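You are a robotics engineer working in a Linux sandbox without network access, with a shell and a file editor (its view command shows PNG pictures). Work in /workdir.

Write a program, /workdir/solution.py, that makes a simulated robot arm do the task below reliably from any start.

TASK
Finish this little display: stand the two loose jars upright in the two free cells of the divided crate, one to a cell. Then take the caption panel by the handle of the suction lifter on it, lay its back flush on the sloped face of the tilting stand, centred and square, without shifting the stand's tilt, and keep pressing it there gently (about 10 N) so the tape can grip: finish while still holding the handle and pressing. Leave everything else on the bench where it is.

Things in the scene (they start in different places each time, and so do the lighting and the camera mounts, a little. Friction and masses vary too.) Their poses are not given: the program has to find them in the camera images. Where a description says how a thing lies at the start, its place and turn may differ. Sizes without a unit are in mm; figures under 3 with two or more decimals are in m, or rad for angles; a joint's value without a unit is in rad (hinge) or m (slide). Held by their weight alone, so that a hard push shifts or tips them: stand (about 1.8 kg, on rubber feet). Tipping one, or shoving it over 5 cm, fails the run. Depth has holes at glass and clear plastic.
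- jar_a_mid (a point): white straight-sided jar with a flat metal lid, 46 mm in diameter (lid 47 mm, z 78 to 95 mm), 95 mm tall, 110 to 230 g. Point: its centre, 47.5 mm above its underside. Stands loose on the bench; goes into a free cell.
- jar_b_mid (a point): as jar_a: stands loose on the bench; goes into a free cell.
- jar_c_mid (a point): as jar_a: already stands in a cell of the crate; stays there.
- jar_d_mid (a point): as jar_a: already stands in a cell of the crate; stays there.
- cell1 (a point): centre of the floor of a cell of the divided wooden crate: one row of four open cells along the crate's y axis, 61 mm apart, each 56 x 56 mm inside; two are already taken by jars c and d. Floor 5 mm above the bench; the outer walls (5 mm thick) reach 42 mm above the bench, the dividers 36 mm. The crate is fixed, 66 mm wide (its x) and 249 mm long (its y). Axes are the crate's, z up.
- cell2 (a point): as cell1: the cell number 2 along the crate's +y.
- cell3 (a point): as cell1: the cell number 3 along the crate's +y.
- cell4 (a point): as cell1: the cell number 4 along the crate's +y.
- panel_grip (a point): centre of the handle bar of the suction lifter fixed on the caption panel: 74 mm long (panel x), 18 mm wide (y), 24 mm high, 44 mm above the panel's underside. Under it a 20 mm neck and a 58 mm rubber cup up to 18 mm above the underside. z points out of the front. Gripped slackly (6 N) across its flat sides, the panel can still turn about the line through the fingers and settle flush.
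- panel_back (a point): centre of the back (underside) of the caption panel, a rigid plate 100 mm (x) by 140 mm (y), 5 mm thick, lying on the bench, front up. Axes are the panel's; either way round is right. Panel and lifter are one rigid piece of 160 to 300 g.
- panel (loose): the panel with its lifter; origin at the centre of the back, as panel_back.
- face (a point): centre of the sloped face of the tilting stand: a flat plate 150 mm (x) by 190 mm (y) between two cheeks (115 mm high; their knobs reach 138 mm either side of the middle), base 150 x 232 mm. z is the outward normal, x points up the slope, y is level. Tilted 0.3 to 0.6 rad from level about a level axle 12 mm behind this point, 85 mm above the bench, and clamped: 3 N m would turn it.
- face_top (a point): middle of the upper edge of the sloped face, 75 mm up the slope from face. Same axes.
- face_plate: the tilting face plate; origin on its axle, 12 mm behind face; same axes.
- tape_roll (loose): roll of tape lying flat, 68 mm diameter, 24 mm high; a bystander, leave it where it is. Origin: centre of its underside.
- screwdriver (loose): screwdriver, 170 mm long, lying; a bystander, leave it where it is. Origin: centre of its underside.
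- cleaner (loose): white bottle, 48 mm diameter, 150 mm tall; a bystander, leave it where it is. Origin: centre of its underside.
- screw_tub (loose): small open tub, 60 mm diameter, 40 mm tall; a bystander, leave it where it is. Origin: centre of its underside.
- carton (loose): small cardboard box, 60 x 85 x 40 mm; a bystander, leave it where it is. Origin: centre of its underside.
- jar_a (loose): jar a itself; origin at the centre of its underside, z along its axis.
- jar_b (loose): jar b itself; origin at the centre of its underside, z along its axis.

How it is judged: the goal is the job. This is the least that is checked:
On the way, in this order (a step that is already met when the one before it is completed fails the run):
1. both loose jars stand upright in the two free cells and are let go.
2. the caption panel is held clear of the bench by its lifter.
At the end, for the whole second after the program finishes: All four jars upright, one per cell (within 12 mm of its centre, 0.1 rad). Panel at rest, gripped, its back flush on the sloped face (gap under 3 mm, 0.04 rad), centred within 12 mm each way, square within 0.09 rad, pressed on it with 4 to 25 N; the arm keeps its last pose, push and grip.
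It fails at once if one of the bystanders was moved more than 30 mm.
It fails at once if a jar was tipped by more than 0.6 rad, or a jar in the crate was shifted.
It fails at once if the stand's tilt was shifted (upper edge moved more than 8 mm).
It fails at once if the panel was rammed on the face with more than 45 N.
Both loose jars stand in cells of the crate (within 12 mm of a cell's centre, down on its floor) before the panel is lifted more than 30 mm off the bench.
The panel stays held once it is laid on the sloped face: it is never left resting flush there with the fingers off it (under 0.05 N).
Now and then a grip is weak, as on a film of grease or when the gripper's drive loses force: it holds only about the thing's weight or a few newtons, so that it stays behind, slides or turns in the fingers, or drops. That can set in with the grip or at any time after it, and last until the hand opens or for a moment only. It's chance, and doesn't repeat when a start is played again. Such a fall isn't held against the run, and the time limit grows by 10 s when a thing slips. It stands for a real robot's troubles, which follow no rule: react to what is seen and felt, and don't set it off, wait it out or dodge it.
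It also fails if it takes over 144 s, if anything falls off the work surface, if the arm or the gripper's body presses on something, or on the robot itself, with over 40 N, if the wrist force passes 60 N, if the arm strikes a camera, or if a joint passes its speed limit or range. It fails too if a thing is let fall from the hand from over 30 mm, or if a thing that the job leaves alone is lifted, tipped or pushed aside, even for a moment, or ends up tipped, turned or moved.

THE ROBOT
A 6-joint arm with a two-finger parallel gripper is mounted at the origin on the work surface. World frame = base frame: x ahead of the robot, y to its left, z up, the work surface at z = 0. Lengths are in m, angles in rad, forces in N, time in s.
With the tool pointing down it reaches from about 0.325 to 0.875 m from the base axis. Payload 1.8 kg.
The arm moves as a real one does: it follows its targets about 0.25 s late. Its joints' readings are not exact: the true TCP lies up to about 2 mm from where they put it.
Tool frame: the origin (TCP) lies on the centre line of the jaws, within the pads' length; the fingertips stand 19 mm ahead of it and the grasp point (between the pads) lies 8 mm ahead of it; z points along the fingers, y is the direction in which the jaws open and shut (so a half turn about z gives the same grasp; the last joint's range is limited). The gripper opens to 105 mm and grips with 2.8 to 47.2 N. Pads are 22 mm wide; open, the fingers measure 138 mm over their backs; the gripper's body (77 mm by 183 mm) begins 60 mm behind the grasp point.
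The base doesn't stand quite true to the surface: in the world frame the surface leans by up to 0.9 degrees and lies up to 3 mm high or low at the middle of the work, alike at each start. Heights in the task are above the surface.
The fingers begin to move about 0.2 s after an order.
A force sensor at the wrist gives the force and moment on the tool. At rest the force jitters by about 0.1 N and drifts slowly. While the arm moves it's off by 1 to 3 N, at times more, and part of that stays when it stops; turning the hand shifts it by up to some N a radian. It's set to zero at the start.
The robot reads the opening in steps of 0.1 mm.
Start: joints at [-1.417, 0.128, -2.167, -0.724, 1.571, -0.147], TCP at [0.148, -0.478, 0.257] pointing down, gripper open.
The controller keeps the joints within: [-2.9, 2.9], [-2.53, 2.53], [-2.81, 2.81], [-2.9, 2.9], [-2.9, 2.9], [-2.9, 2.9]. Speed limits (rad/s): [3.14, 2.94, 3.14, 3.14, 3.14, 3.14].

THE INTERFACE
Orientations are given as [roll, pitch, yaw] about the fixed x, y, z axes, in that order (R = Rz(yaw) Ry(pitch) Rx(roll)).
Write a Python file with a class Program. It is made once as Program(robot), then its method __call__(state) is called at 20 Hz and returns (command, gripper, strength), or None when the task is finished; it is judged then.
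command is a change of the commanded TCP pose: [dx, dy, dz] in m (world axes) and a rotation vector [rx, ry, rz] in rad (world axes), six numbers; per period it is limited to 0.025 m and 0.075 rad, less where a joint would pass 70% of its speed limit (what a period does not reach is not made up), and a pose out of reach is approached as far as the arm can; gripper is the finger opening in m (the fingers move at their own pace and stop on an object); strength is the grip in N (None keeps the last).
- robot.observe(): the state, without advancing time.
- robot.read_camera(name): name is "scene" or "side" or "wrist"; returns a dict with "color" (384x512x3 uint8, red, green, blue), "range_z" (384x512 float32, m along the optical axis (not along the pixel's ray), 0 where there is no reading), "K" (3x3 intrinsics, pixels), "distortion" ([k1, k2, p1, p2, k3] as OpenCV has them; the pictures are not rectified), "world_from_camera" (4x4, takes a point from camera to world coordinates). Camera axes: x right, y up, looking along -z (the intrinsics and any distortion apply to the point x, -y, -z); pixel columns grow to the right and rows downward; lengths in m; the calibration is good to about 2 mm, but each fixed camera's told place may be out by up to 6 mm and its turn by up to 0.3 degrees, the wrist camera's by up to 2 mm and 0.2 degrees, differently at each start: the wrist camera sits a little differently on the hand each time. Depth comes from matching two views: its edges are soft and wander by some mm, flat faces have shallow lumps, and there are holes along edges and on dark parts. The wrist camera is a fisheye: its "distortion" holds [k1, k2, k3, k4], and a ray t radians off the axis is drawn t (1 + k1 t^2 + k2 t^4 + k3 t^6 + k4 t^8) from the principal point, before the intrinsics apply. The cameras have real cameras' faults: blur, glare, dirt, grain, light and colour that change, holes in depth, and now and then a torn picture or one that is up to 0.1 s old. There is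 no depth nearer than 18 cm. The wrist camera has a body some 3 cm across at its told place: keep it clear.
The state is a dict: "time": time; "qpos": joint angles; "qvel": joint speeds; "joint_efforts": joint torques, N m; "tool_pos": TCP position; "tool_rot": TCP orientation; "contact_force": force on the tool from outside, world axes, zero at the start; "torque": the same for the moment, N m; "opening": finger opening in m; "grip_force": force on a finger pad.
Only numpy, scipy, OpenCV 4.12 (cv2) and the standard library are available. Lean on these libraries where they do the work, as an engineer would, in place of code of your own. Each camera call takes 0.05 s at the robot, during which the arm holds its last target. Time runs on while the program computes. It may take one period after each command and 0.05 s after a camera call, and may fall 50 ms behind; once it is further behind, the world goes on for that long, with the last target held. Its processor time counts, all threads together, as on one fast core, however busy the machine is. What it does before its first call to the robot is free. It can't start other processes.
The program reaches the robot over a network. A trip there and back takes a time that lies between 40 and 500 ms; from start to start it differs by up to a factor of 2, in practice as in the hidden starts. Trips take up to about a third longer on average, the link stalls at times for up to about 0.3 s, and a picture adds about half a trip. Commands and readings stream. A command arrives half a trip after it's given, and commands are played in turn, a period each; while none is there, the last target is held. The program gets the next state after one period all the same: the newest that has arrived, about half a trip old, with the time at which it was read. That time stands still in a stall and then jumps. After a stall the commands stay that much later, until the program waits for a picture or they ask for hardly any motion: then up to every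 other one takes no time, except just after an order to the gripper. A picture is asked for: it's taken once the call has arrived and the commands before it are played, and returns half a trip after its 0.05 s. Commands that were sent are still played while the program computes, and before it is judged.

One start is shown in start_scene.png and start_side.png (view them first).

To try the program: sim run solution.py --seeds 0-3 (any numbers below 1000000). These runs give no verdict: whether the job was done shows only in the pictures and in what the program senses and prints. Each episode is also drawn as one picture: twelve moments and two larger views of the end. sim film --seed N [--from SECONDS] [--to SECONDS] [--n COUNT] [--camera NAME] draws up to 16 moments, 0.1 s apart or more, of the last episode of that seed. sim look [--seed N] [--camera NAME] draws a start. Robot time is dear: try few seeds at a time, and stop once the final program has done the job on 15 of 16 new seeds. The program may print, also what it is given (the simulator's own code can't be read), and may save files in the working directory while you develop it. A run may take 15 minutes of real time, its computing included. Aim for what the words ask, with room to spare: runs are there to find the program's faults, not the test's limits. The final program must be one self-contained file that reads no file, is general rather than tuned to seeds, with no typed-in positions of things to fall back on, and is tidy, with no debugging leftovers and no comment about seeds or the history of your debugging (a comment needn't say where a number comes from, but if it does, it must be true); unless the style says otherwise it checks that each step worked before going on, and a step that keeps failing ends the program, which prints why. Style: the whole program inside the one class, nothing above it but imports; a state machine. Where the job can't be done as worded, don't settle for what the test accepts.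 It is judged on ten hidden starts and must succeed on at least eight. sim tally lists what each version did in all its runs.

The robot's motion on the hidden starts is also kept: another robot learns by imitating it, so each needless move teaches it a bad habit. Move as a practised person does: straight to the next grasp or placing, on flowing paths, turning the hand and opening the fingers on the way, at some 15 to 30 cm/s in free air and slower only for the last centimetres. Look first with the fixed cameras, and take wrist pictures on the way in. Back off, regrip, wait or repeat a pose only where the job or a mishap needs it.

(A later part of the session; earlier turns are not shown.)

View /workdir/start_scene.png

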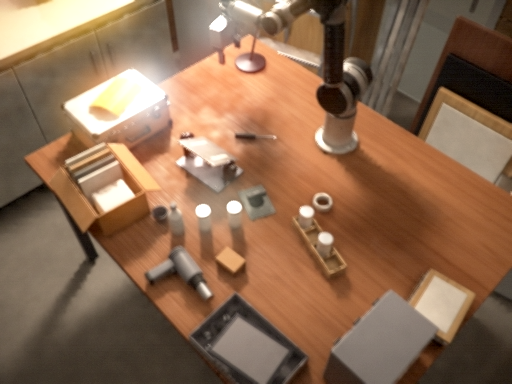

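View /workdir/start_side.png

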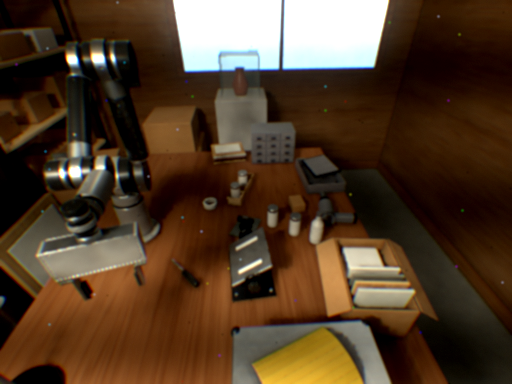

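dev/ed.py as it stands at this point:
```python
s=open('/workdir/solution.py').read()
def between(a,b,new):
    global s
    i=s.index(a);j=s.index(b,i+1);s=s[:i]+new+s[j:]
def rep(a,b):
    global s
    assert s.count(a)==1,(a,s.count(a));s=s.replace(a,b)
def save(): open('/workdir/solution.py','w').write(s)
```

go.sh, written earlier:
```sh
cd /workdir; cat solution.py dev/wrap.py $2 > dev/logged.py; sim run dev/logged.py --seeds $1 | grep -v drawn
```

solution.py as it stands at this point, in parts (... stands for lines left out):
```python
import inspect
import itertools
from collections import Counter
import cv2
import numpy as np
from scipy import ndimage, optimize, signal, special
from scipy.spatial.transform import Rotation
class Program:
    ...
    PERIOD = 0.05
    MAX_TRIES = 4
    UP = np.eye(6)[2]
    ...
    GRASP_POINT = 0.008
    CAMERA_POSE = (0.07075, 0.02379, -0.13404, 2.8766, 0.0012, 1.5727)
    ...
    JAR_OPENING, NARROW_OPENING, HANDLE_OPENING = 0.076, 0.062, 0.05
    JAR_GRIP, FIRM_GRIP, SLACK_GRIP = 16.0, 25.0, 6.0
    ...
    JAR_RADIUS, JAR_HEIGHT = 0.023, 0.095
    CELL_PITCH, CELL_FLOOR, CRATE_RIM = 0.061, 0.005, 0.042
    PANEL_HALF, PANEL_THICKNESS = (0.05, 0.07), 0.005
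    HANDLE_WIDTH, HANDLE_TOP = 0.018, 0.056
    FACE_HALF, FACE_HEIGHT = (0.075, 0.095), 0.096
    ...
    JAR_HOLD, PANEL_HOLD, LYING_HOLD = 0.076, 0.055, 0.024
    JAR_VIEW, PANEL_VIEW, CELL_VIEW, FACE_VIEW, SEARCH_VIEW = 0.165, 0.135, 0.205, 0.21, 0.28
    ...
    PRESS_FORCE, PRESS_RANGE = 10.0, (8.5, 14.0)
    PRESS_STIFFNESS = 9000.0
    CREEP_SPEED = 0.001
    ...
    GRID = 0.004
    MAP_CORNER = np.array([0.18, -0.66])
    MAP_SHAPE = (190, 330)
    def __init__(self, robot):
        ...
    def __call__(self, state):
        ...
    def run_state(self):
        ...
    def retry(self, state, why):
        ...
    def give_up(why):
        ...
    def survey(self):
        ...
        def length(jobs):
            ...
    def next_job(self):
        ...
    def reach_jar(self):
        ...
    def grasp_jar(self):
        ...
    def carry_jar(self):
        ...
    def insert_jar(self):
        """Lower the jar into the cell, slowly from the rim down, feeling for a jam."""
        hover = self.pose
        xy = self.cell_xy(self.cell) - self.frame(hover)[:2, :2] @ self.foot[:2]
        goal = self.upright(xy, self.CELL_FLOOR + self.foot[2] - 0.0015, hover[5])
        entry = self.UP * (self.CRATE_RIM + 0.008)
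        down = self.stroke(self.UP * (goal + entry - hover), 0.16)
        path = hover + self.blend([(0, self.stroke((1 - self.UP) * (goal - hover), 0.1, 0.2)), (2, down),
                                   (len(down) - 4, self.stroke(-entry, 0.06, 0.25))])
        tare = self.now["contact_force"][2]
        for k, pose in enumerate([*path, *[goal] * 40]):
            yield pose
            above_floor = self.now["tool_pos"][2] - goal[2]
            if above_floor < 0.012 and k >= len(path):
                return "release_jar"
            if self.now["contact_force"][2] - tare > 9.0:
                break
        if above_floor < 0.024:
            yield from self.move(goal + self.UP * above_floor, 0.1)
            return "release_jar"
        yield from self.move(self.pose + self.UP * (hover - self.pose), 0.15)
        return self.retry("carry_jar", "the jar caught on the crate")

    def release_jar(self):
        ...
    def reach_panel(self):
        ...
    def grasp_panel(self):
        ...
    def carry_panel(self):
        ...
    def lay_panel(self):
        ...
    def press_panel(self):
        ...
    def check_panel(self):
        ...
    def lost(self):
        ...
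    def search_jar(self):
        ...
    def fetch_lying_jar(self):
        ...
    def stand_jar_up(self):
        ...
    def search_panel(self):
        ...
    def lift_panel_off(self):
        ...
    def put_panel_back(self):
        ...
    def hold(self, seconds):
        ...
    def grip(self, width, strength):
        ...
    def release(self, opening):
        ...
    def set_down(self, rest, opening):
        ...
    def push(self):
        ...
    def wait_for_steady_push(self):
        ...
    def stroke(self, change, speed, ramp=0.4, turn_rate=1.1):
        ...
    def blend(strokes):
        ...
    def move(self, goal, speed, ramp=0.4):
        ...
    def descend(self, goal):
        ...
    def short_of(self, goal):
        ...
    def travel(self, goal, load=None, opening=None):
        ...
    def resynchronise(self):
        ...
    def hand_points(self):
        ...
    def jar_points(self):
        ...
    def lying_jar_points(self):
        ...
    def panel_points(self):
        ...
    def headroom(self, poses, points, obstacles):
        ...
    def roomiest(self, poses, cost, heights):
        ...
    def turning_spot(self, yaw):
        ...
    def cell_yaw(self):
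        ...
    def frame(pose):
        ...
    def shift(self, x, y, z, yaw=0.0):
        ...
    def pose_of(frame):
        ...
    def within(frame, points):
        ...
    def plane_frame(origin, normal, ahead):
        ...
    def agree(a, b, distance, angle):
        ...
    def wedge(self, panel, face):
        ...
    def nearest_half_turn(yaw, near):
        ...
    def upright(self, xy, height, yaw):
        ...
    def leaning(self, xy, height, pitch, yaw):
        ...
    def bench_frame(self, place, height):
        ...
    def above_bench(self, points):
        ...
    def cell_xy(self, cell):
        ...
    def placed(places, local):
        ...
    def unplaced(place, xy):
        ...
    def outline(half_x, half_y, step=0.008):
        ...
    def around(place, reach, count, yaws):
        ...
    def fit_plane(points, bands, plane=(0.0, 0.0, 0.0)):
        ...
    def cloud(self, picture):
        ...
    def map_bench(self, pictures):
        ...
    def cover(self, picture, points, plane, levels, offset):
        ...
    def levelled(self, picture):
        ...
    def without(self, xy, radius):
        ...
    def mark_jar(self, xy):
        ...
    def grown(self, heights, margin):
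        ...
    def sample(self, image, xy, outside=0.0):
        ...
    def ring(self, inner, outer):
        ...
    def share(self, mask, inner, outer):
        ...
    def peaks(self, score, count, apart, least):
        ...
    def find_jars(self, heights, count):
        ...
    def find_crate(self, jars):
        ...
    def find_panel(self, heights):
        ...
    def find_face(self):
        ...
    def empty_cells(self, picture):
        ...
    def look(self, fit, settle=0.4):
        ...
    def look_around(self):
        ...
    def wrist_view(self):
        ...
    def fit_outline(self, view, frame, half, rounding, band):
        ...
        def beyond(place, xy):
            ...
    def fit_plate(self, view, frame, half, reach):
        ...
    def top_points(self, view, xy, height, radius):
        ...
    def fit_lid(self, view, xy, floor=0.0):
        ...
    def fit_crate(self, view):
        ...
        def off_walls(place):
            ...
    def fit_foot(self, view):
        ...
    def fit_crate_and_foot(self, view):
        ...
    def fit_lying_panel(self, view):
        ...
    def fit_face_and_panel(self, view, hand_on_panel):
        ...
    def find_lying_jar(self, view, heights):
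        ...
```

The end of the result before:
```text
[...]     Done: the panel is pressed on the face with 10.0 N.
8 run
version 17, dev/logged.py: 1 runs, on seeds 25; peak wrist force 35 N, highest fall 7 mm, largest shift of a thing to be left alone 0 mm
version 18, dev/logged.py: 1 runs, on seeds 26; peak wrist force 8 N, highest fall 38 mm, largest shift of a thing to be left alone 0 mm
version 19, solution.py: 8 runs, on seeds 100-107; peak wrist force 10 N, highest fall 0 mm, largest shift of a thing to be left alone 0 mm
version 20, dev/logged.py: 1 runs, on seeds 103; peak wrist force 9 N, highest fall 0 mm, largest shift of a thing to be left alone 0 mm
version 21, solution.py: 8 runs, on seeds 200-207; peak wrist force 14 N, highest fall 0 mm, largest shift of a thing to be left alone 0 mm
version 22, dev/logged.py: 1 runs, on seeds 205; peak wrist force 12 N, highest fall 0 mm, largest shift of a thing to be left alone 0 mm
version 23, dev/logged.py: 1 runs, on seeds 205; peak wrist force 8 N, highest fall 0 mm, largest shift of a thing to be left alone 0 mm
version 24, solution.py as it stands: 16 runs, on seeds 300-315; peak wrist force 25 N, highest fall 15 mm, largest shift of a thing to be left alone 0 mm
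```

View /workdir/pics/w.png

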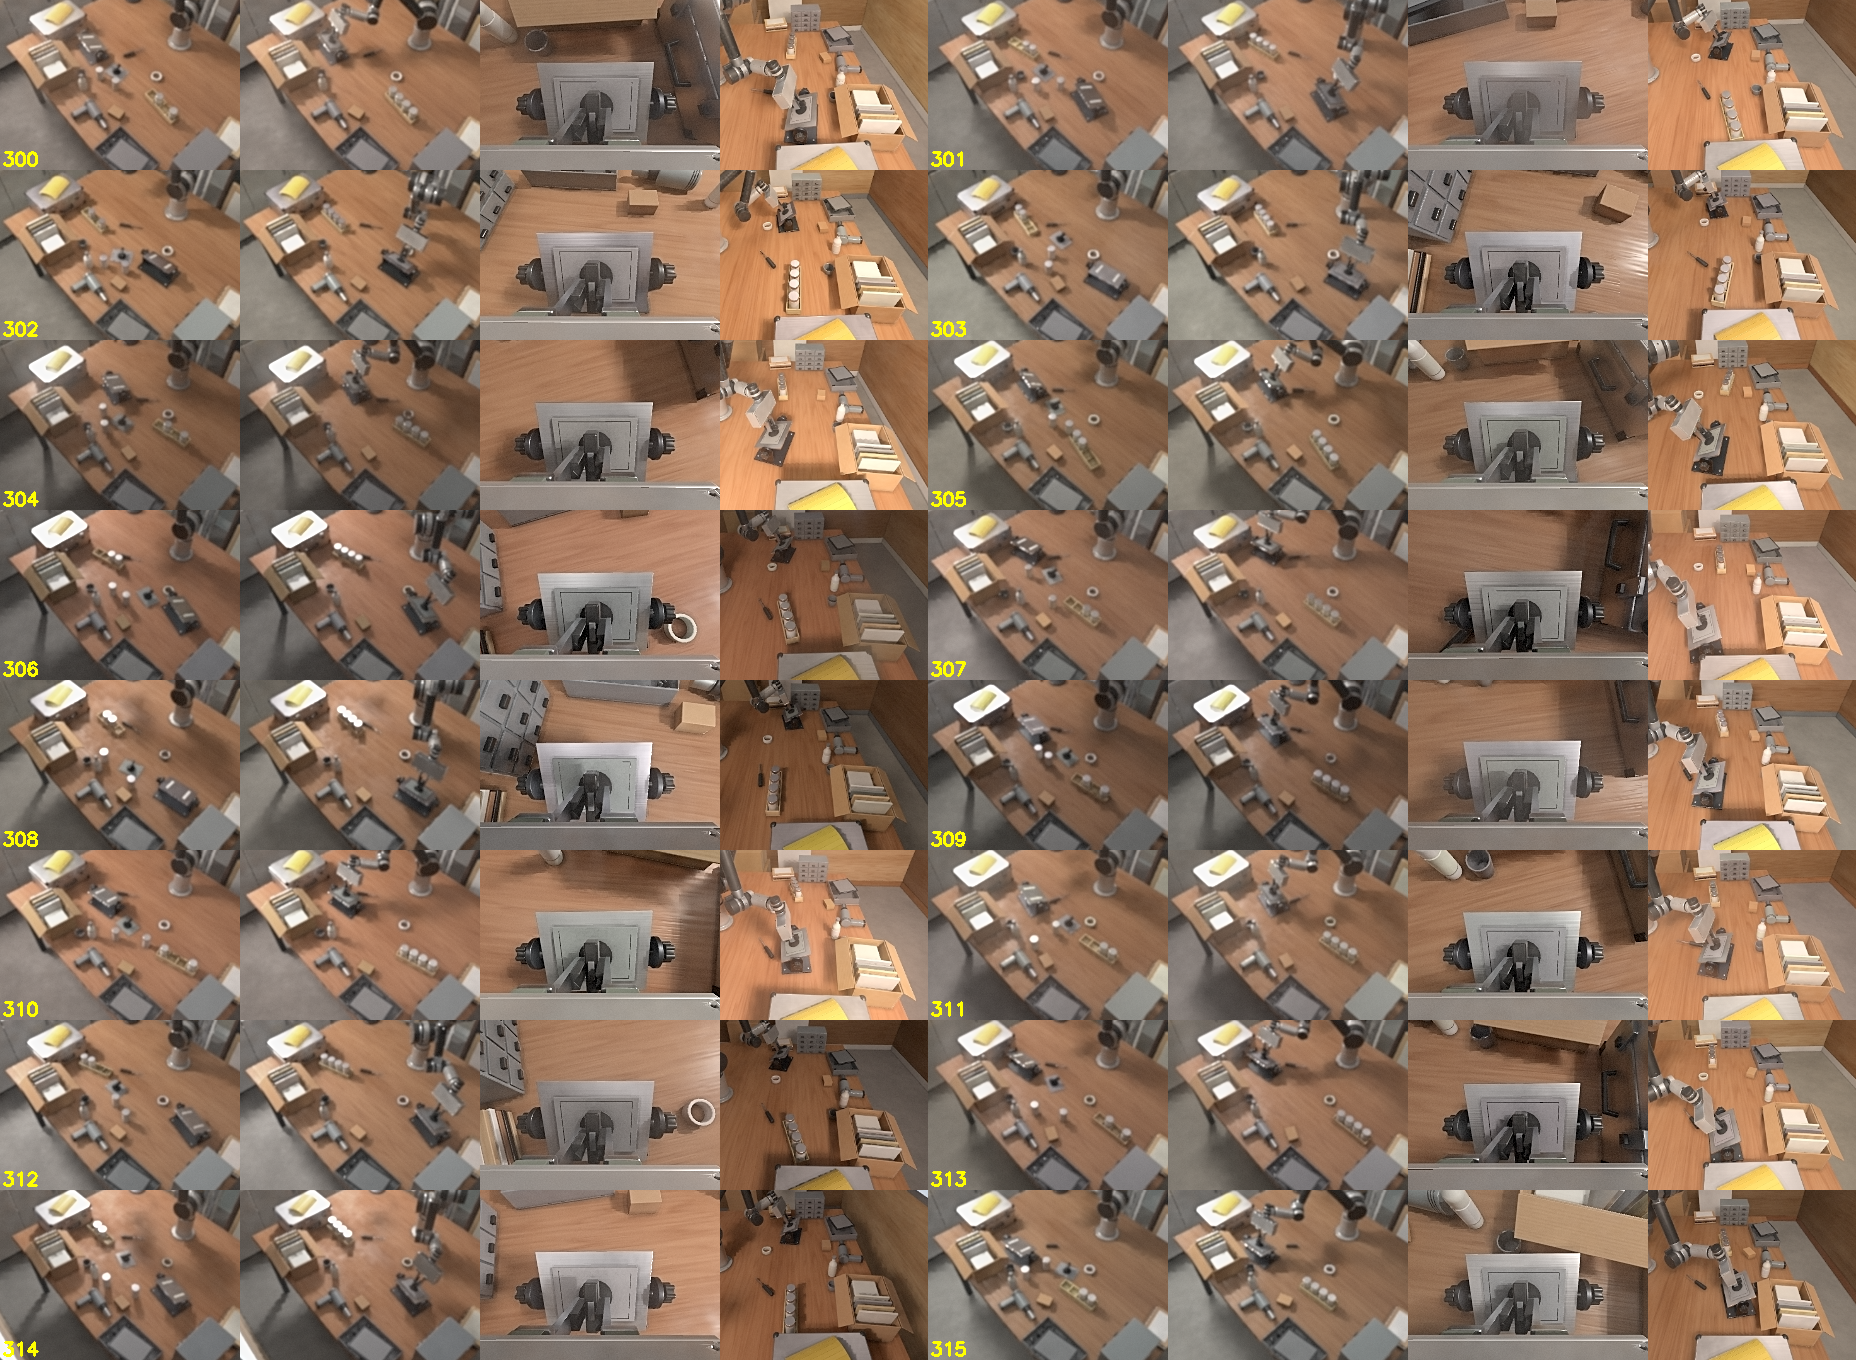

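```bash
cd /workdir; sim film --seed 313 --from 7 --to 22 --n 16 --camera wrist; cp pics/$(ls -t pics | head -1) pics/f.png; sim film --seed 315 --from 27 --to 35 --n 12 --camera wrist; cp pics/$(ls -t pics | head -1) pics/g.png; bash dev/go.sh 313;  bash dev/go.sh 315; sim tally | tail -2
```

View /workdir/pics/f.png

View /workdir/pics/g.png

```text
picture: /workdir/pics/part_3_313.png
picture: /workdir/pics/part_4_315.png
seed 313: ran (36.09 s, 0.22 s of it while the program computed)
  peaks (forces smoothed over 0.04 s; joint_speed as a share of its limit): {'wrist_N': 7.98, 'joint_speed': 0.41}
  printed:
    Done: the panel is pressed on the face with 9.6 N.
    run 35 survey@0.0 reach_jar@0.0 grasp_jar@5.2 carry_jar@6.9 insert_jar@10.4 release_jar@12.3 reach_jar@12.9 grasp_jar@15.9 carry_jar@17.5 insert_jar@20.2 release_jar@22.1 reach_panel@22.7 grasp_panel@25.7 carry_panel@27.2 lay_panel@30.1 press_panel@33.1 check_panel@34.0 None@34.5
    crate [ 5.2  6.7 -3.4] | foot [-2.3 -0.6 78.6] hold 78.6 | crate [-0.  -0.8  2.6] | foot [-2.2 -0.3 78.7] hold 78.7 | face [ 0.3 -3.9 -4.6  9.8 -9.2 11.4] | carry_panel [-3.   0.7 -2.9  7.3 -1.8  3.3] | check_panel [ 1.5 -1.2  0.1 -0.9 -1.4 -5.2]
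    min grip share 1.00, max |q6| 2.19
1 run
seed 315: ran (35.85 s, 0.19 s of it while the program computed)
  peaks (forces smoothed over 0.04 s; joint_speed as a share of its limit): {'wrist_N': 8.6, 'joint_speed': 0.41}
  printed:
    Done: the panel is pressed on the face with 9.6 N.
    run 36 survey@0.0 reach_jar@0.0 grasp_jar@4.8 carry_jar@6.5 insert_jar@9.2 release_jar@11.2 reach_jar@11.7 grasp_jar@14.6 carry_jar@16.1 insert_jar@18.9 release_jar@20.9 reach_panel@21.4 grasp_panel@24.7 carry_panel@26.3 lay_panel@29.1 press_panel@32.8 check_panel@33.7 None@34.3
    crate [-1.2  0.2 32.6] | foot [-1.8 -0.3 78.4] hold 78.4 | crate [-0.1  0.4 -1.7] | foot [-2.2  0.1 78.5] hold 78.5 | face [ -4.   -8.1  -1.    0.3  13.2 -12.5] | carry_panel [ 0.1 -0.1 -2.4  1.7 -7.3  3.5] | check_panel [ 1.4 -1.4 -0.5  0.9 -2.2 -4.7]
    min grip share 0.95, max |q6| 2.15
1 run
version 23, dev/logged.py: 3 runs, on seeds 205,313,315; peak wrist force 9 N, highest fall 0 mm, largest shift of a thing to be left alone 0 mm
version 24, solution.py as it stands: 16 runs, on seeds 300-315; peak wrist force 25 N, highest fall 15 mm, largest shift of a thing to be left alone 0 mm
```

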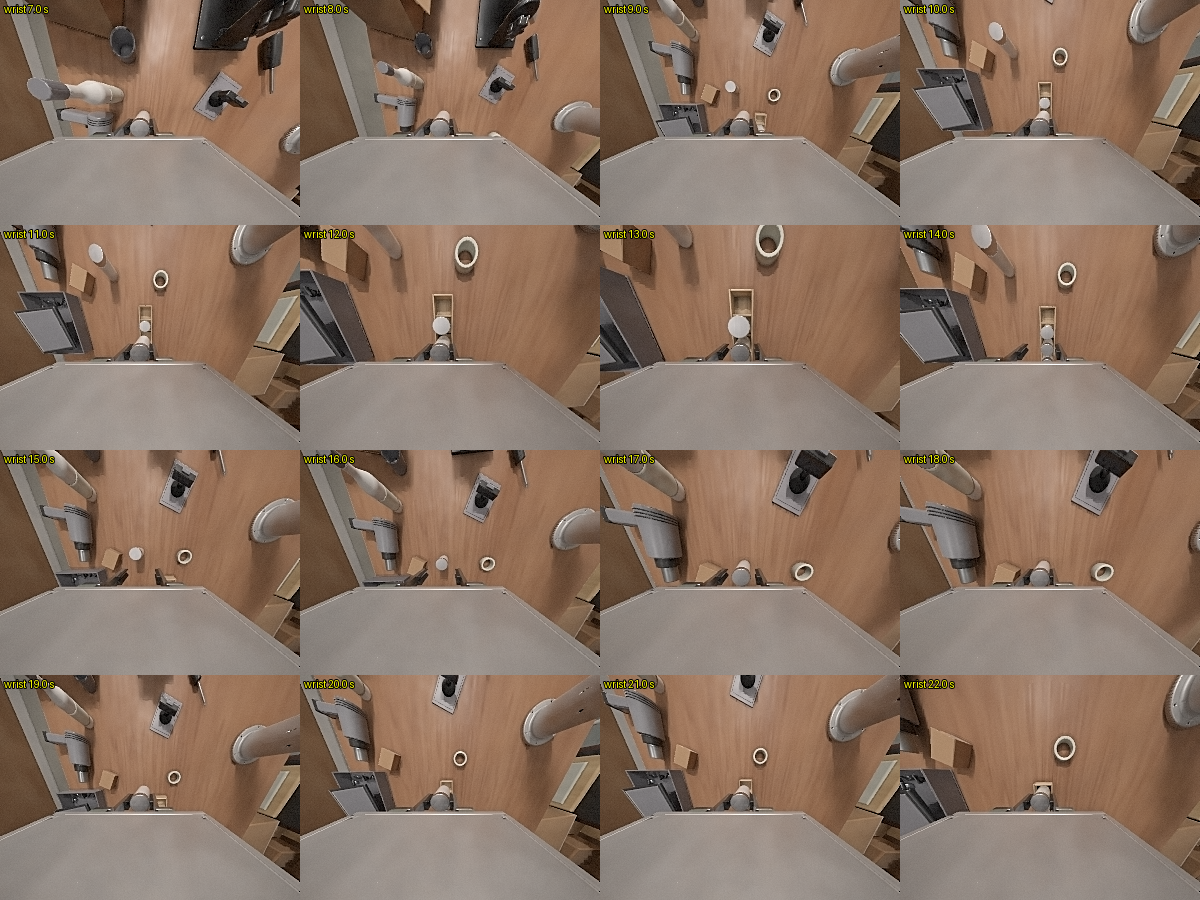

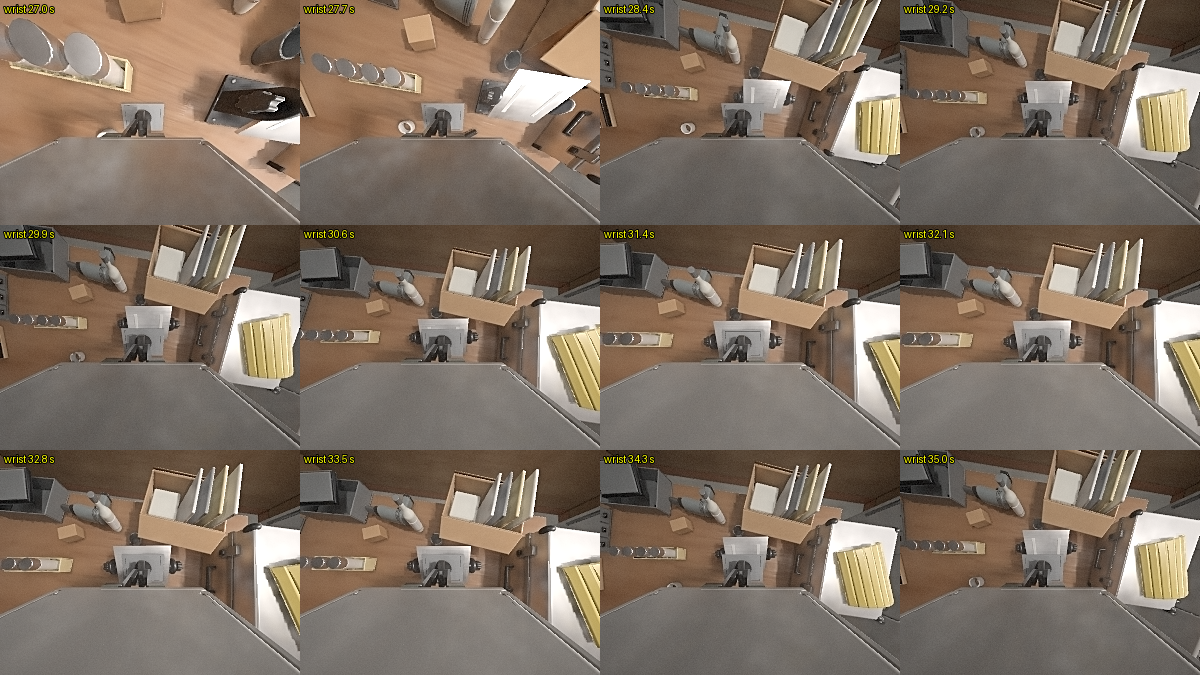

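```bash
cd /workdir/dev; python3 - <<'E'
from ed import *
rep('''        if above_floor < 0.024:
            yield from self.move(goal + self.UP * above_floor, 0.1)
            return "release_jar"
''','''        if above_floor < 0.024:  # Past the rim and dividers, so it is the floor that it touches.
            return "release_jar"
''')
save()
E
cat > f_low.py <<'E'

_Q=Program
class Program(_Q):
    def fit_foot(s,v): return super().fit_foot(v)-[0,0,0.016]
E
cd ..; bash dev/go.sh 313 dev/f_low.py; sim tally | tail -1; sim run solution.py --seeds 400-407 | grep -v -e drawn -e printed
```

```text
seed 313: ran (36.2 s, 0.26 s of it while the program computed)
  peaks (forces smoothed over 0.04 s; joint_speed as a share of its limit): {'wrist_N': 35.58, 'joint_speed': 0.41}
  printed:
    Done: the panel is pressed on the face with 9.6 N.
    run 37 survey@0.0 reach_jar@0.0 grasp_jar@5.3 carry_jar@6.9 insert_jar@10.4 release_jar@12.4 reach_jar@12.9 grasp_jar@15.9 carry_jar@17.5 insert_jar@20.3 release_jar@22.2 reach_panel@22.8 grasp_panel@25.8 carry_panel@27.4 lay_panel@30.2 press_panel@33.2 check_panel@34.1 None@34.6
    crate [ 5.3  6.7 -4.1] | foot [-2.4 -0.2 78.6] hold 78.6 | crate [-0.6 -0.8  6.4] | foot [-1.9 -0.1 78.7] hold 78.7 | face [ 0.6 -3.7 -4.6  9.3 -9.7 11.3] | carry_panel [-3.   0.7 -2.9  7.2 -1.8 -0.3] | check_panel [ 1.6 -1.3  0.2 -0.1 -0.  -1.4]
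    min grip share 1.00, max |q6| 2.19
1 run
The program as it stands hasn't run.
seed 400: ran (42.19 s, 0.28 s of it while the program computed)
  peaks (forces smoothed over 0.04 s; joint_speed as a share of its limit): {'wrist_N': 32.58, 'joint_speed': 0.44}
    Done: the panel is pressed on the face with 11.4 N.
seed 401: ran (39.48 s, 0.25 s of it while the program computed)
  peaks (forces smoothed over 0.04 s; joint_speed as a share of its limit): {'wrist_N': 8.22, 'joint_speed': 0.46}
    Done: the panel is pressed on the face with 9.7 N.
seed 402: ran (36.13 s, 0.25 s of it while the program computed)
  peaks (forces smoothed over 0.04 s; joint_speed as a share of its limit): {'wrist_N': 9.08, 'joint_speed': 0.42}
    Done: the panel is pressed on the face with 9.4 N.
seed 403: ran (36.84 s, 0.25 s of it while the program computed)
  peaks (forces smoothed over 0.04 s; joint_speed as a share of its limit): {'wrist_N': 8.48, 'joint_speed': 0.29}
    Done: the panel is pressed on the face with 10.1 N.
seed 404: ran (39.08 s, 0.21 s of it while the program computed)
  peaks (forces smoothed over 0.04 s; joint_speed as a share of its limit): {'wrist_N': 8.06, 'joint_speed': 0.46}
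    Done: the panel is pressed on the face with 9.5 N.
seed 405: ran (36.05 s, 0.24 s of it while the program computed)
  peaks (forces smoothed over 0.04 s; joint_speed as a share of its limit): {'wrist_N': 8.23, 'joint_speed': 0.24}
    Done: the panel is pressed on the face with 8.6 N.
seed 406: ran (34.57 s, 0.21 s of it while the program computed)
  peaks (forces smoothed over 0.04 s; joint_speed as a share of its limit): {'wrist_N': 8.73, 'joint_speed': 0.47}
    Done: the panel is pressed on the face with 9.8 N.
seed 407: ran (34.98 s, 0.23 s of it while the program computed)
  peaks (forces smoothed over 0.04 s; joint_speed as a share of its limit): {'wrist_N': 7.21, 'joint_speed': 0.52}
    Done: the panel is pressed on the face with 8.8 N.
8 run
```

```bash
cd /workdir && sim film --seed 400 --from 2 --to 22 --n 16; sim tally | tail -12
```

```bash
cd /workdir && wc -l solution.py && cat solution.py | sed -n 1,420p
```

```text
picture: /workdir/pics/part_5_400.png
version 15, dev/logged.py: 1 runs, on seeds 23; peak wrist force 9 N, highest fall 0 mm, largest shift of a thing to be left alone 0 mm
version 16, dev/logged.py: 1 runs, on seeds 24; peak wrist force 11 N, highest fall 0 mm, largest shift of a thing to be left alone 0 mm
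version 17, dev/logged.py: 1 runs, on seeds 25; peak wrist force 35 N, highest fall 7 mm, largest shift of a thing to be left alone 0 mm
version 18, dev/logged.py: 1 runs, on seeds 26; peak wrist force 8 N, highest fall 38 mm, largest shift of a thing to be left alone 0 mm
version 19, solution.py: 8 runs, on seeds 100-107; peak wrist force 10 N, highest fall 0 mm, largest shift of a thing to be left alone 0 mm
version 20, dev/logged.py: 1 runs, on seeds 103; peak wrist force 9 N, highest fall 0 mm, largest shift of a thing to be left alone 0 mm
version 21, solution.py: 8 runs, on seeds 200-207; peak wrist force 14 N, highest fall 0 mm, largest shift of a thing to be left alone 0 mm
version 22, dev/logged.py: 1 runs, on seeds 205; peak wrist force 12 N, highest fall 0 mm, largest shift of a thing to be left alone 0 mm
version 23, dev/logged.py: 3 runs, on seeds 205,313,315; peak wrist force 9 N, highest fall 0 mm, largest shift of a thing to be left alone 0 mm
version 24, solution.py: 16 runs, on seeds 300-315; peak wrist force 25 N, highest fall 15 mm, largest shift of a thing to be left alone 0 mm
version 25, dev/logged.py: 1 runs, on seeds 313; peak wrist force 36 N, highest fall 0 mm, largest shift of a thing to be left alone 0 mm
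version 26, solution.py as it stands: 8 runs, on seeds 400-407; peak wrist force 33 N, highest fall 0 mm, largest shift of a thing to be left alone 0 mm
```

```text
993 solution.py
import inspect
import itertools
from collections import Counter

import cv2
import numpy as np
from scipy import ndimage, optimize, signal, special
from scipy.spatial.transform import Rotation


class Program:
    """Stands two jars in a crate, then presses a caption panel on a sloped stand.

    A state machine: each state is a method that yields one hand pose per period and returns
    the name of the next state, or None to end. Without mishaps the order is

        survey, twice (next_job, reach_jar, grasp_jar, carry_jar, insert_jar, release_jar),
        reach_panel, grasp_panel, carry_panel, lay_panel, press_panel, check_panel.

    A hand pose is [x, y, z, roll, pitch, yaw], a place on the bench is [x, y, yaw], a frame is
    a 4x4 matrix, and heights are measured from the bench. Units are m, rad, N and s.
    """

    PERIOD = 0.05
    MAX_TRIES = 4
    UP = np.eye(6)[2]

    # The grasp point and the wrist camera's told pose, in the tool frame.
    GRASP_POINT = 0.008
    CAMERA_POSE = (0.07075, 0.02379, -0.13404, 2.8766, 0.0012, 1.5727)

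    # Finger openings and grip forces.
    JAR_OPENING, NARROW_OPENING, HANDLE_OPENING = 0.076, 0.062, 0.05
    JAR_GRIP, FIRM_GRIP, SLACK_GRIP = 16.0, 25.0, 6.0

    # The things.
    JAR_RADIUS, JAR_HEIGHT = 0.023, 0.095
    CELL_PITCH, CELL_FLOOR, CRATE_RIM = 0.061, 0.005, 0.042
    PANEL_HALF, PANEL_THICKNESS = (0.05, 0.07), 0.005
    HANDLE_WIDTH, HANDLE_TOP = 0.018, 0.056
    FACE_HALF, FACE_HEIGHT = (0.075, 0.095), 0.096

    # Heights of the hand above the bench for grasping and for wrist pictures.
    JAR_HOLD, PANEL_HOLD, LYING_HOLD = 0.076, 0.055, 0.024
    JAR_VIEW, PANEL_VIEW, CELL_VIEW, FACE_VIEW, SEARCH_VIEW = 0.165, 0.135, 0.205, 0.21, 0.28

    # Pressing the panel on the face.
    PRESS_FORCE, PRESS_RANGE = 10.0, (8.5, 14.0)
    PRESS_STIFFNESS = 9000.0
    CREEP_SPEED = 0.001

    # The height map of the bench.
    GRID = 0.004
    MAP_CORNER = np.array([0.18, -0.66])
    MAP_SHAPE = (190, 330)

    def __init__(self, robot):
        self.robot = robot
        self.mode, self.steps = "survey", None
        self.now = self.pose = None
        self.opening, self.strength = 0.105, self.JAR_GRIP
        self.held_width = self.last_seen = self.free_force = self.tare = None
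        self.bench = self.height = self.scene_offset = self.crate = self.panel = self.face = None
        self.jobs, self.jar, self.cell, self.lying = [], None, None, None
        self.jar_hold = self.foot = self.hand_on_panel = None
        self.tries = Counter()
        self.map_xy = np.stack(np.indices(self.MAP_SHAPE), -1) * self.GRID + self.MAP_CORNER
        self.camera_from_tool = np.linalg.inv(self.frame(self.CAMERA_POSE))
        self.rays = {}

    def __call__(self, state):
        self.now = state
        if self.pose is None:
            self.pose = np.r_[state["tool_pos"], np.pi, 0.0, state["tool_rot"][2]]
        if self.held_width and state["grip_force"] > 0.5:
            self.last_seen = state["tool_pos"][:2]
        while self.mode is not None:
            if self.held_width and state["opening"] < self.held_width - 0.006:
                self.mode, self.steps = "lost", None
            if self.steps is None:
                self.steps = self.run_state()
            try:
                target = np.array(next(self.steps))
            except StopIteration as end:
                self.mode, self.steps = end.value, None
                continue
            turn = Rotation.from_euler("xyz", target[3:]) * Rotation.from_euler("xyz", self.pose[3:]).inv()
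            command = np.r_[target[:3] - self.pose[:3], turn.as_rotvec()]
            self.pose = target
            return command, self.opening, self.strength
        return None

    def run_state(self):
        outcome = getattr(self, self.mode)()
        return (yield from outcome) if inspect.isgenerator(outcome) else outcome

    def retry(self, state, why):
        """Name the state that deals with a failed step, or end if the step keeps failing."""
        self.tries[why] += 1
        if self.tries[why] >= self.MAX_TRIES:
            return self.give_up(why)
        print(f"{self.now['time']:.1f} s: {why}; trying again.")
        return state

    @staticmethod
    def give_up(why):
        print(f"Giving up: {why}.")

    # ---------------------------------------------------------------- states

    def survey(self):
        """Find everything with the fixed cameras and pair the jars with the free cells."""
        yield self.pose
        self.map_bench([self.robot.read_camera(name) for name in ("scene", "side")])
        self.face, self.panel = self.find_face(), self.find_panel(self.height)
        if self.face is None or self.panel is None:
            return self.retry("survey", "the fixed cameras do not show the stand and the panel")
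        jars = self.find_jars(self.height, 4)
        self.crate, taken = self.find_crate(jars)
        if len(jars) < 4 or self.crate is None:
            return self.retry("survey", "the fixed cameras do not show the jars and the crate")
        loose = [jar for k, jar in enumerate(jars) if k not in taken.values()]
        free = [cell for cell in range(4) if cell not in taken]

        def length(jobs):
            stops = [xy for jar, cell in jobs for xy in (jar, self.cell_xy(cell))]
            return np.linalg.norm(np.diff([self.pose[:2], *stops, self.panel[:2]], axis=0), axis=1).sum()

        self.jobs = min((list(zip(a, b)) for a in (loose, loose[::-1]) for b in (free, free[::-1])), key=length)
        return "next_job"

    def next_job(self):
        if not self.jobs:
            return "reach_panel"
        self.jar, self.cell = self.jobs.pop(0)
        return "reach_jar"

    def reach_jar(self):
        """Go over the jar and locate its lid with the wrist camera."""
        self.opening = self.JAR_OPENING
        yaws = np.arange(-np.pi, np.pi, 0.1)
        turning = np.abs(yaws - self.pose[5]) + 1.2 * np.abs(yaws - self.cell_yaw())
        grasps = [self.upright(self.jar, self.JAR_HOLD, yaw) for yaw in yaws]
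        yaw = self.roomiest(grasps, turning, self.without(self.jar, 0.036))[5]
        yield from self.travel(self.short_of(self.upright(self.jar, self.JAR_VIEW, yaw)))
        centre = yield from self.look(lambda view: self.fit_lid(view, self.jar))
        if centre is None:
            self.last_seen = self.jar
            return self.retry("search_jar", "the jar is not where it was expected")
        self.jar = centre
        return "grasp_jar"

    def grasp_jar(self):
        yield from self.descend(self.upright(self.jar, self.JAR_HOLD, self.pose[5]))
        if not (yield from self.grip(2 * self.JAR_RADIUS, self.JAR_GRIP)):
            yield from self.release(self.JAR_OPENING)
            return self.retry("reach_jar", "the grip on the jar did not hold")
        self.jar_hold = self.above_bench(self.now["tool_pos"])
        self.height = self.without(self.jar, 0.036)
        return "carry_jar"

    def carry_jar(self):
        """Bring the jar over its cell; one picture shows both the crate and the jar's foot."""
        hover = self.upright(self.cell_xy(self.cell), self.CELL_VIEW, self.cell_yaw())
        yield from self.travel(self.short_of(hover), self.jar_points())
        seen = yield from self.look(self.fit_crate_and_foot)
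        if seen is None:
            return self.retry("carry_jar", "the crate or the held jar is not seen clearly")
        self.crate, self.foot = seen
        return "insert_jar"

    def insert_jar(self):
        """Lower the jar into the cell, slowly from the rim down, feeling for a jam."""
        hover = self.pose
        xy = self.cell_xy(self.cell) - self.frame(hover)[:2, :2] @ self.foot[:2]
        goal = self.upright(xy, self.CELL_FLOOR + self.foot[2] - 0.0015, hover[5])
        entry = self.UP * (self.CRATE_RIM + 0.008)
        down = self.stroke(self.UP * (goal + entry - hover), 0.16)
        path = hover + self.blend([(0, self.stroke((1 - self.UP) * (goal - hover), 0.1, 0.2)), (2, down),
                                   (len(down) - 4, self.stroke(-entry, 0.06, 0.25))])
        tare = self.now["contact_force"][2]
        for k, pose in enumerate([*path, *[goal] * 40]):
            yield pose
            above_floor = self.now["tool_pos"][2] - goal[2]
            if above_floor < 0.012 and k >= len(path):
                return "release_jar"
            if self.now["contact_force"][2] - tare > 9.0:
                break
        if above_floor < 0.024:  # Past the rim and dividers, so it is the floor that it touches.
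            return "release_jar"
        yield from self.move(self.pose + self.UP * (hover - self.pose), 0.15)
        return self.retry("carry_jar", "the jar caught on the crate")

    def release_jar(self):
        if not (yield from self.release(self.JAR_OPENING)):
            return self.retry("release_jar", "the fingers did not open")
        self.mark_jar(self.cell_xy(self.cell))
        return "next_job"

    def reach_panel(self):
        """Go over the handle and locate the panel with the wrist camera."""
        yaw = self.nearest_half_turn(self.panel[2], self.pose_of(self.face)[5])
        hover = self.short_of(self.upright(self.panel[:2], self.PANEL_VIEW, yaw))
        yield from self.travel(hover, opening=self.HANDLE_OPENING)
        place = yield from self.look(self.fit_lying_panel)
        if place is None:
            self.last_seen = self.panel[:2]
            return self.retry("search_panel", "the panel is not where it was expected")
        self.panel = place
        return "grasp_panel"

    def grasp_panel(self):
        """Grip the handle and, while the fingers shut, check that the crate is full."""
        yaw = self.nearest_half_turn(self.panel[2], self.pose[5])
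        yield from self.descend(self.upright(self.panel[:2], self.PANEL_HOLD, yaw))
        self.opening, self.strength = 0.0, self.FIRM_GRIP
        yield self.pose
        empty = self.empty_cells(self.robot.read_camera("scene"))
        if empty:
            yield from self.release(self.HANDLE_OPENING)
            self.cell, self.last_seen = empty[0], self.cell_xy(empty[0])
            return self.retry("search_jar", "a cell of the crate is still empty")
        if not (yield from self.grip(self.HANDLE_WIDTH, self.FIRM_GRIP)):
            yield from self.release(self.HANDLE_OPENING)
            return self.retry("reach_panel", "the grip on the handle did not hold")
        self.height = self.without(self.panel[:2], 0.06)
        return "carry_panel"

    def carry_panel(self):
        """Bring the panel, half tilted, before the stand; one picture shows both it and the face."""
        nominal = self.frame([0, 0, self.PANEL_HOLD, np.pi, 0, 0])
        x, y, _, _, pitch, yaw = self.pose_of(self.face)
        hover = self.leaning([x - 0.09 * np.cos(yaw), y - 0.09 * np.sin(yaw)], self.FACE_VIEW, pitch / 2, yaw)
        yield from self.travel(self.short_of(hover), self.panel_points())
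        seen = yield from self.look(lambda view: self.fit_face_and_panel(view, nominal))
        if seen is None or not self.agree(seen[1], nominal, 0.012, 0.1):
            return self.retry("put_panel_back", "the panel has shifted in the fingers, or the face is not seen")
        self.face, self.hand_on_panel = seen
        return "lay_panel"

    def lay_panel(self):
        """Swing in along the face's normal, then creep on until the panel touches."""
        outward = np.r_[self.face[:3, 2], 0, 0, 0]
        flush = self.pose_of(self.face @ self.hand_on_panel)
        inward = outward * (outward @ (flush - self.pose))
        # Tilting this near the base works the wrist hard: any faster and the controller cuts the move short.
        across = self.stroke(flush - self.pose - inward, 0.09, turn_rate=0.4)
        down = self.stroke(0.85 * inward, 0.09)
        path = self.pose + self.blend([(0, across), (0, down), (len(down) - 6, self.stroke(0.15 * inward, 0.03))])
        creep = flush - np.outer(np.arange(0, 0.012, self.CREEP_SPEED * self.PERIOD), outward)
        self.tare = self.now["contact_force"] @ outward[:3]
        for pose in np.vstack([path, creep]):
            yield pose
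            clear = (self.now["tool_pos"] - flush[:3]) @ outward[:3] > 0.002
            if clear and abs(self.push()) < 4.0:
                self.tare += 0.2 * self.push()
            elif self.push() > (8.0 if clear else 2.0):
                return "press_panel"
        return self.retry("lift_panel_off", "the panel did not meet the face")

    def press_panel(self):
        """Raise the push to the wanted force; from below, as the arm sticks when it reverses."""
        inward = np.r_[-self.face[:3, 2], 0, 0, 0]
        for _ in range(20):
            yield from self.wait_for_steady_push()
            if self.push() > self.PRESS_RANGE[1]:
                break
            if self.push() > self.PRESS_RANGE[0]:
                return "check_panel"
            step = (self.PRESS_FORCE - self.push()) / self.PRESS_STIFFNESS
            yield from self.move(self.pose + inward * step, 0.01, 0.2)
        return self.retry("lift_panel_off", "the push on the face does not come right")

    def check_panel(self):
        """Check in a last picture that the panel lies flush, centred and square."""
        front = self.face @ self.shift(0, 0, self.PANEL_THICKNESS)
        laid = yield from self.look(lambda view: self.fit_plate(view, front, self.PANEL_HALF, 0.004), 0.0)
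        if laid is None or not self.agree(laid, front, 0.008, 0.04) or self.wedge(laid, front) > 0.002:
            return self.retry("lift_panel_off", "the panel does not lie true on the face")
        if not self.PRESS_RANGE[0] - 1 < self.push() < self.PRESS_RANGE[1] + 1:
            return self.retry("press_panel", "the push on the face has drifted")
        print(f"Done: the panel is pressed on the face with {self.push():.1f} N.")
        return None

    # ---------------------------------------------------------------- states after a mishap

    def lost(self):
        """The fingers have shut on nothing: the thing stayed behind or fell."""
        thing, origin = ("jar", self.jar) if self.held_width > self.HANDLE_WIDTH else ("panel", self.panel[:2])
        self.held_width, self.opening = None, self.JAR_OPENING
        if np.linalg.norm(self.last_seen - origin) > 0.03:
            return self.retry(f"search_{thing}", f"the {thing} fell from the fingers")
        if thing == "jar":
            self.mark_jar(origin)
        return self.retry(f"reach_{thing}", f"the {thing} stayed behind")

    def search_jar(self):
        """Look from above for the missing jar: already in a cell, standing, or lying."""
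        view, heights, bare = yield from self.look_around()
        self.height[bare & (self.height < 0.11)] = 0.0
        free = [self.cell] + [cell for _, cell in self.jobs]
        for cell in free:
            lid = self.fit_lid(view, self.cell_xy(cell), self.CELL_FLOOR)
            if lid is not None and np.linalg.norm(lid - self.cell_xy(cell)) < 0.008:
                self.jobs = [(jar, other) for jar, _ in self.jobs for other in free if other != cell]
                self.mark_jar(lid)
                return "next_job"
        others = [jar for jar, _ in self.jobs] + list(self.cell_xy(np.arange(4)))
        for xy in self.find_jars(heights, 6):
            lid = self.fit_lid(view, xy)
            if lid is not None and np.linalg.norm(others - lid, axis=1).min() > 0.03:
                self.jar = lid
                self.mark_jar(lid)
                return "reach_jar"
        self.lying = self.find_lying_jar(view, heights)
        if self.lying is None:
            return self.retry("search_jar", "the missing jar is not in sight")
        if np.linalg.norm(self.lying[:2] - self.pose[:2]) > 0.15:
            self.last_seen = self.lying[:2]
            return self.retry("search_jar", "the lying jar needs a closer look")
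        beside = np.any(np.abs(self.unplaced(self.lying, self.map_xy)) > (0.053, 0.028), axis=-1)
        self.height = np.maximum(self.height, heights) * beside
        return "fetch_lying_jar"

    def fetch_lying_jar(self):
        """Take the lying jar from above and lay it where the hand has room to turn it."""
        self.opening = self.NARROW_OPENING
        holds = self.placed(self.lying, np.outer([0, -0.015, 0.015, -0.03, 0.03], [1, 0]))
        grasps = np.array([self.leaning(xy, self.LYING_HOLD, pitch, self.lying[2] + np.pi * turns)
                           for xy in holds for pitch in (0, -0.3, 0.3) for turns in range(-2, 3)])
        grasp = self.roomiest(grasps, 0.3 * np.abs(grasps[:, 5] - self.pose[5]) + np.abs(grasps[:, 4]), self.height)
        spot = self.turning_spot(grasp[5])
        if spot is None or self.headroom(grasp[None], self.hand_points(), self.height)[0] < 0.002:
            return self.give_up("there is no room to stand the fallen jar up")
        yield from self.travel(grasp + 0.09 * self.UP)
        yield from self.descend(grasp)
        if not (yield from self.grip(2 * self.JAR_RADIUS, self.FIRM_GRIP)):
            yield from self.release(self.NARROW_OPENING)
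            return self.retry("search_jar", "the grip on the lying jar did not hold")
        laid = np.r_[spot[:2], self.lying[2] + spot[2] - grasp[5]]
        xy = self.placed(laid, self.unplaced(self.lying, grasp[None, :2]))[0]
        rest = self.upright(xy, self.above_bench(grasp[:3]), spot[2]) + [0, 0, 0, 0, grasp[4], 0]
        yield from self.travel(rest + 0.05 * self.UP, self.lying_jar_points())
        yield from self.set_down(rest, self.NARROW_OPENING)
        self.lying, self.jar = laid, laid[:2]
        return "stand_jar_up"

    def stand_jar_up(self):
        """Regrip with the hand leaning over the lid, and swing it a quarter turn to the other side."""
        yaw = self.pose[5]
        lean = np.pi / 4 * np.sign(np.cos(self.lying[2] - yaw))
        yield from self.descend(self.leaning(self.jar, self.LYING_HOLD, lean, yaw))
        if not (yield from self.grip(2 * self.JAR_RADIUS, self.FIRM_GRIP)):
            yield from self.release(self.NARROW_OPENING)
            return self.retry("search_jar", "the grip on the lying jar did not hold")
        rest = self.leaning(self.jar, self.JAR_HEIGHT / 2 - 0.002, -lean, yaw)
        clear = rest + 0.03 * self.UP
        yield from self.pose + self.blend([(0, self.stroke(self.UP * (clear - self.pose), 0.1)),
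                                           (8, self.stroke((1 - self.UP) * (clear - self.pose), 0.1))])
        self.strength = self.SLACK_GRIP
        yield from self.set_down(rest, self.JAR_OPENING)
        self.mark_jar(self.jar)
        return "reach_jar"

    def search_panel(self):
        _, heights, _ = yield from self.look_around()
        place = self.find_panel(heights)
        if place is None:
            return self.retry("search_panel", "the panel is not seen lying flat on the bench")
        self.panel = place
        return "reach_panel"

    def lift_panel_off(self):
        yield from self.move(self.pose + np.r_[0.04 * self.face[:3, 2], 0, 0, 0], 0.1)
        return "carry_panel"

    def put_panel_back(self):
        """Lay the panel where it was, so that it can be gripped afresh."""
        rest = self.upright(self.panel[:2], self.PANEL_HOLD, self.nearest_half_turn(self.panel[2], self.pose[5]))
        yield from self.travel(rest + 0.05 * self.UP, self.panel_points() + [0, 0, 0.02])
        self.strength = self.SLACK_GRIP
        yield from self.set_down(rest, self.HANDLE_OPENING)
        return "reach_panel"

    # ---------------------------------------------------------------- gripping and feeling

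    def hold(self, seconds):
        for _ in range(round(seconds / self.PERIOD)):
            yield self.pose

    def grip(self, width, strength):
        """Shut the fingers; tell whether they hold something of this width firmly, without a collision."""
        self.opening, self.strength = 0.0, strength
        slack = set()
        for _ in range(40):
            yield self.pose
            bumped = np.linalg.norm(self.now["contact_force"] - self.free_force) > 16.0
            if bumped or self.now["opening"] < width - 0.004 or len(slack) > 6:
                return False
            if self.now["opening"] < width + 0.003:
                if self.now["grip_force"] > 0.7 * strength:
                    self.held_width, self.last_seen = width, self.now["tool_pos"][:2]
                    return True
                slack.add(self.now["time"])
        return False

    def release(self, opening):
        """Open the fingers; tell whether they did."""
        self.held_width, self.opening = None, opening
        start = min(self.now["opening"], opening - 0.01)
        for _ in range(40):
            yield self.pose
            if self.now["opening"] > start + 0.004:
                return True
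        return False

    def set_down(self, rest, opening):
        yield from self.move(rest, 0.05)
        yield from self.hold(0.3)
        yield from self.release(opening)
```

View /workdir/pics/part_5_400.png

```bash
cd /workdir && cat dev/go.sh; cat dev/lg.py
```

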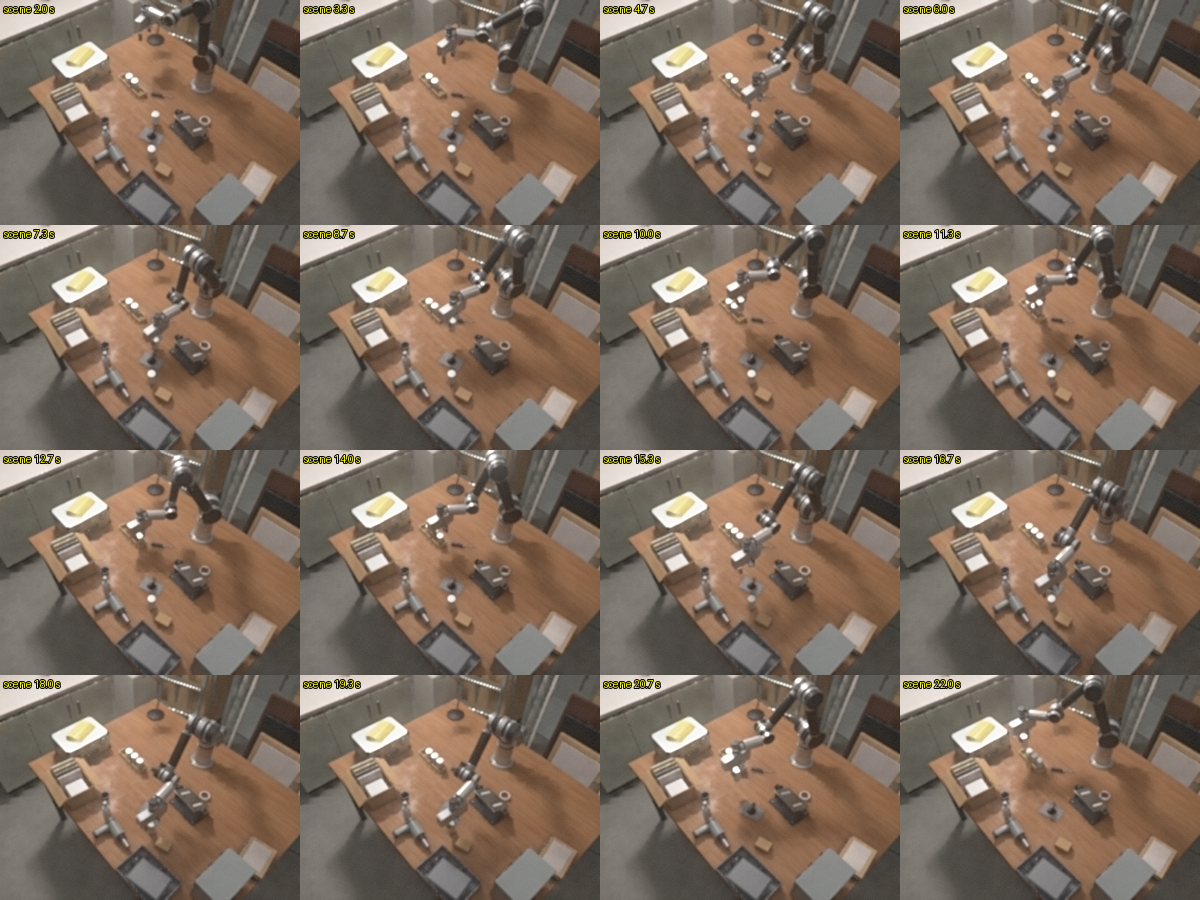

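```text
cd /workdir; cat solution.py dev/wrap.py $2 > dev/logged.py; sim run dev/logged.py --seeds $1 | grep -v drawn
from util import *
import sys
log,pics=pickle.load(open(f'/workdir/data/run{sys.argv[1]}.pkl','rb'))
a,b,step=float(sys.argv[2]),float(sys.argv[3]),int(sys.argv[4])
np.set_printoptions(precision=1,suppress=True,linewidth=200)
for k,(m,st,p,o,f) in enumerate(log):
    if a<=st['time']<=b and k%step==0: print(m,round(st['time'],2),p[:3]*1000,(st['tool_pos']-p[:3])*1000,st['contact_force'],round(st['opening']*1000,1),round(st['grip_force'],1),f)
```

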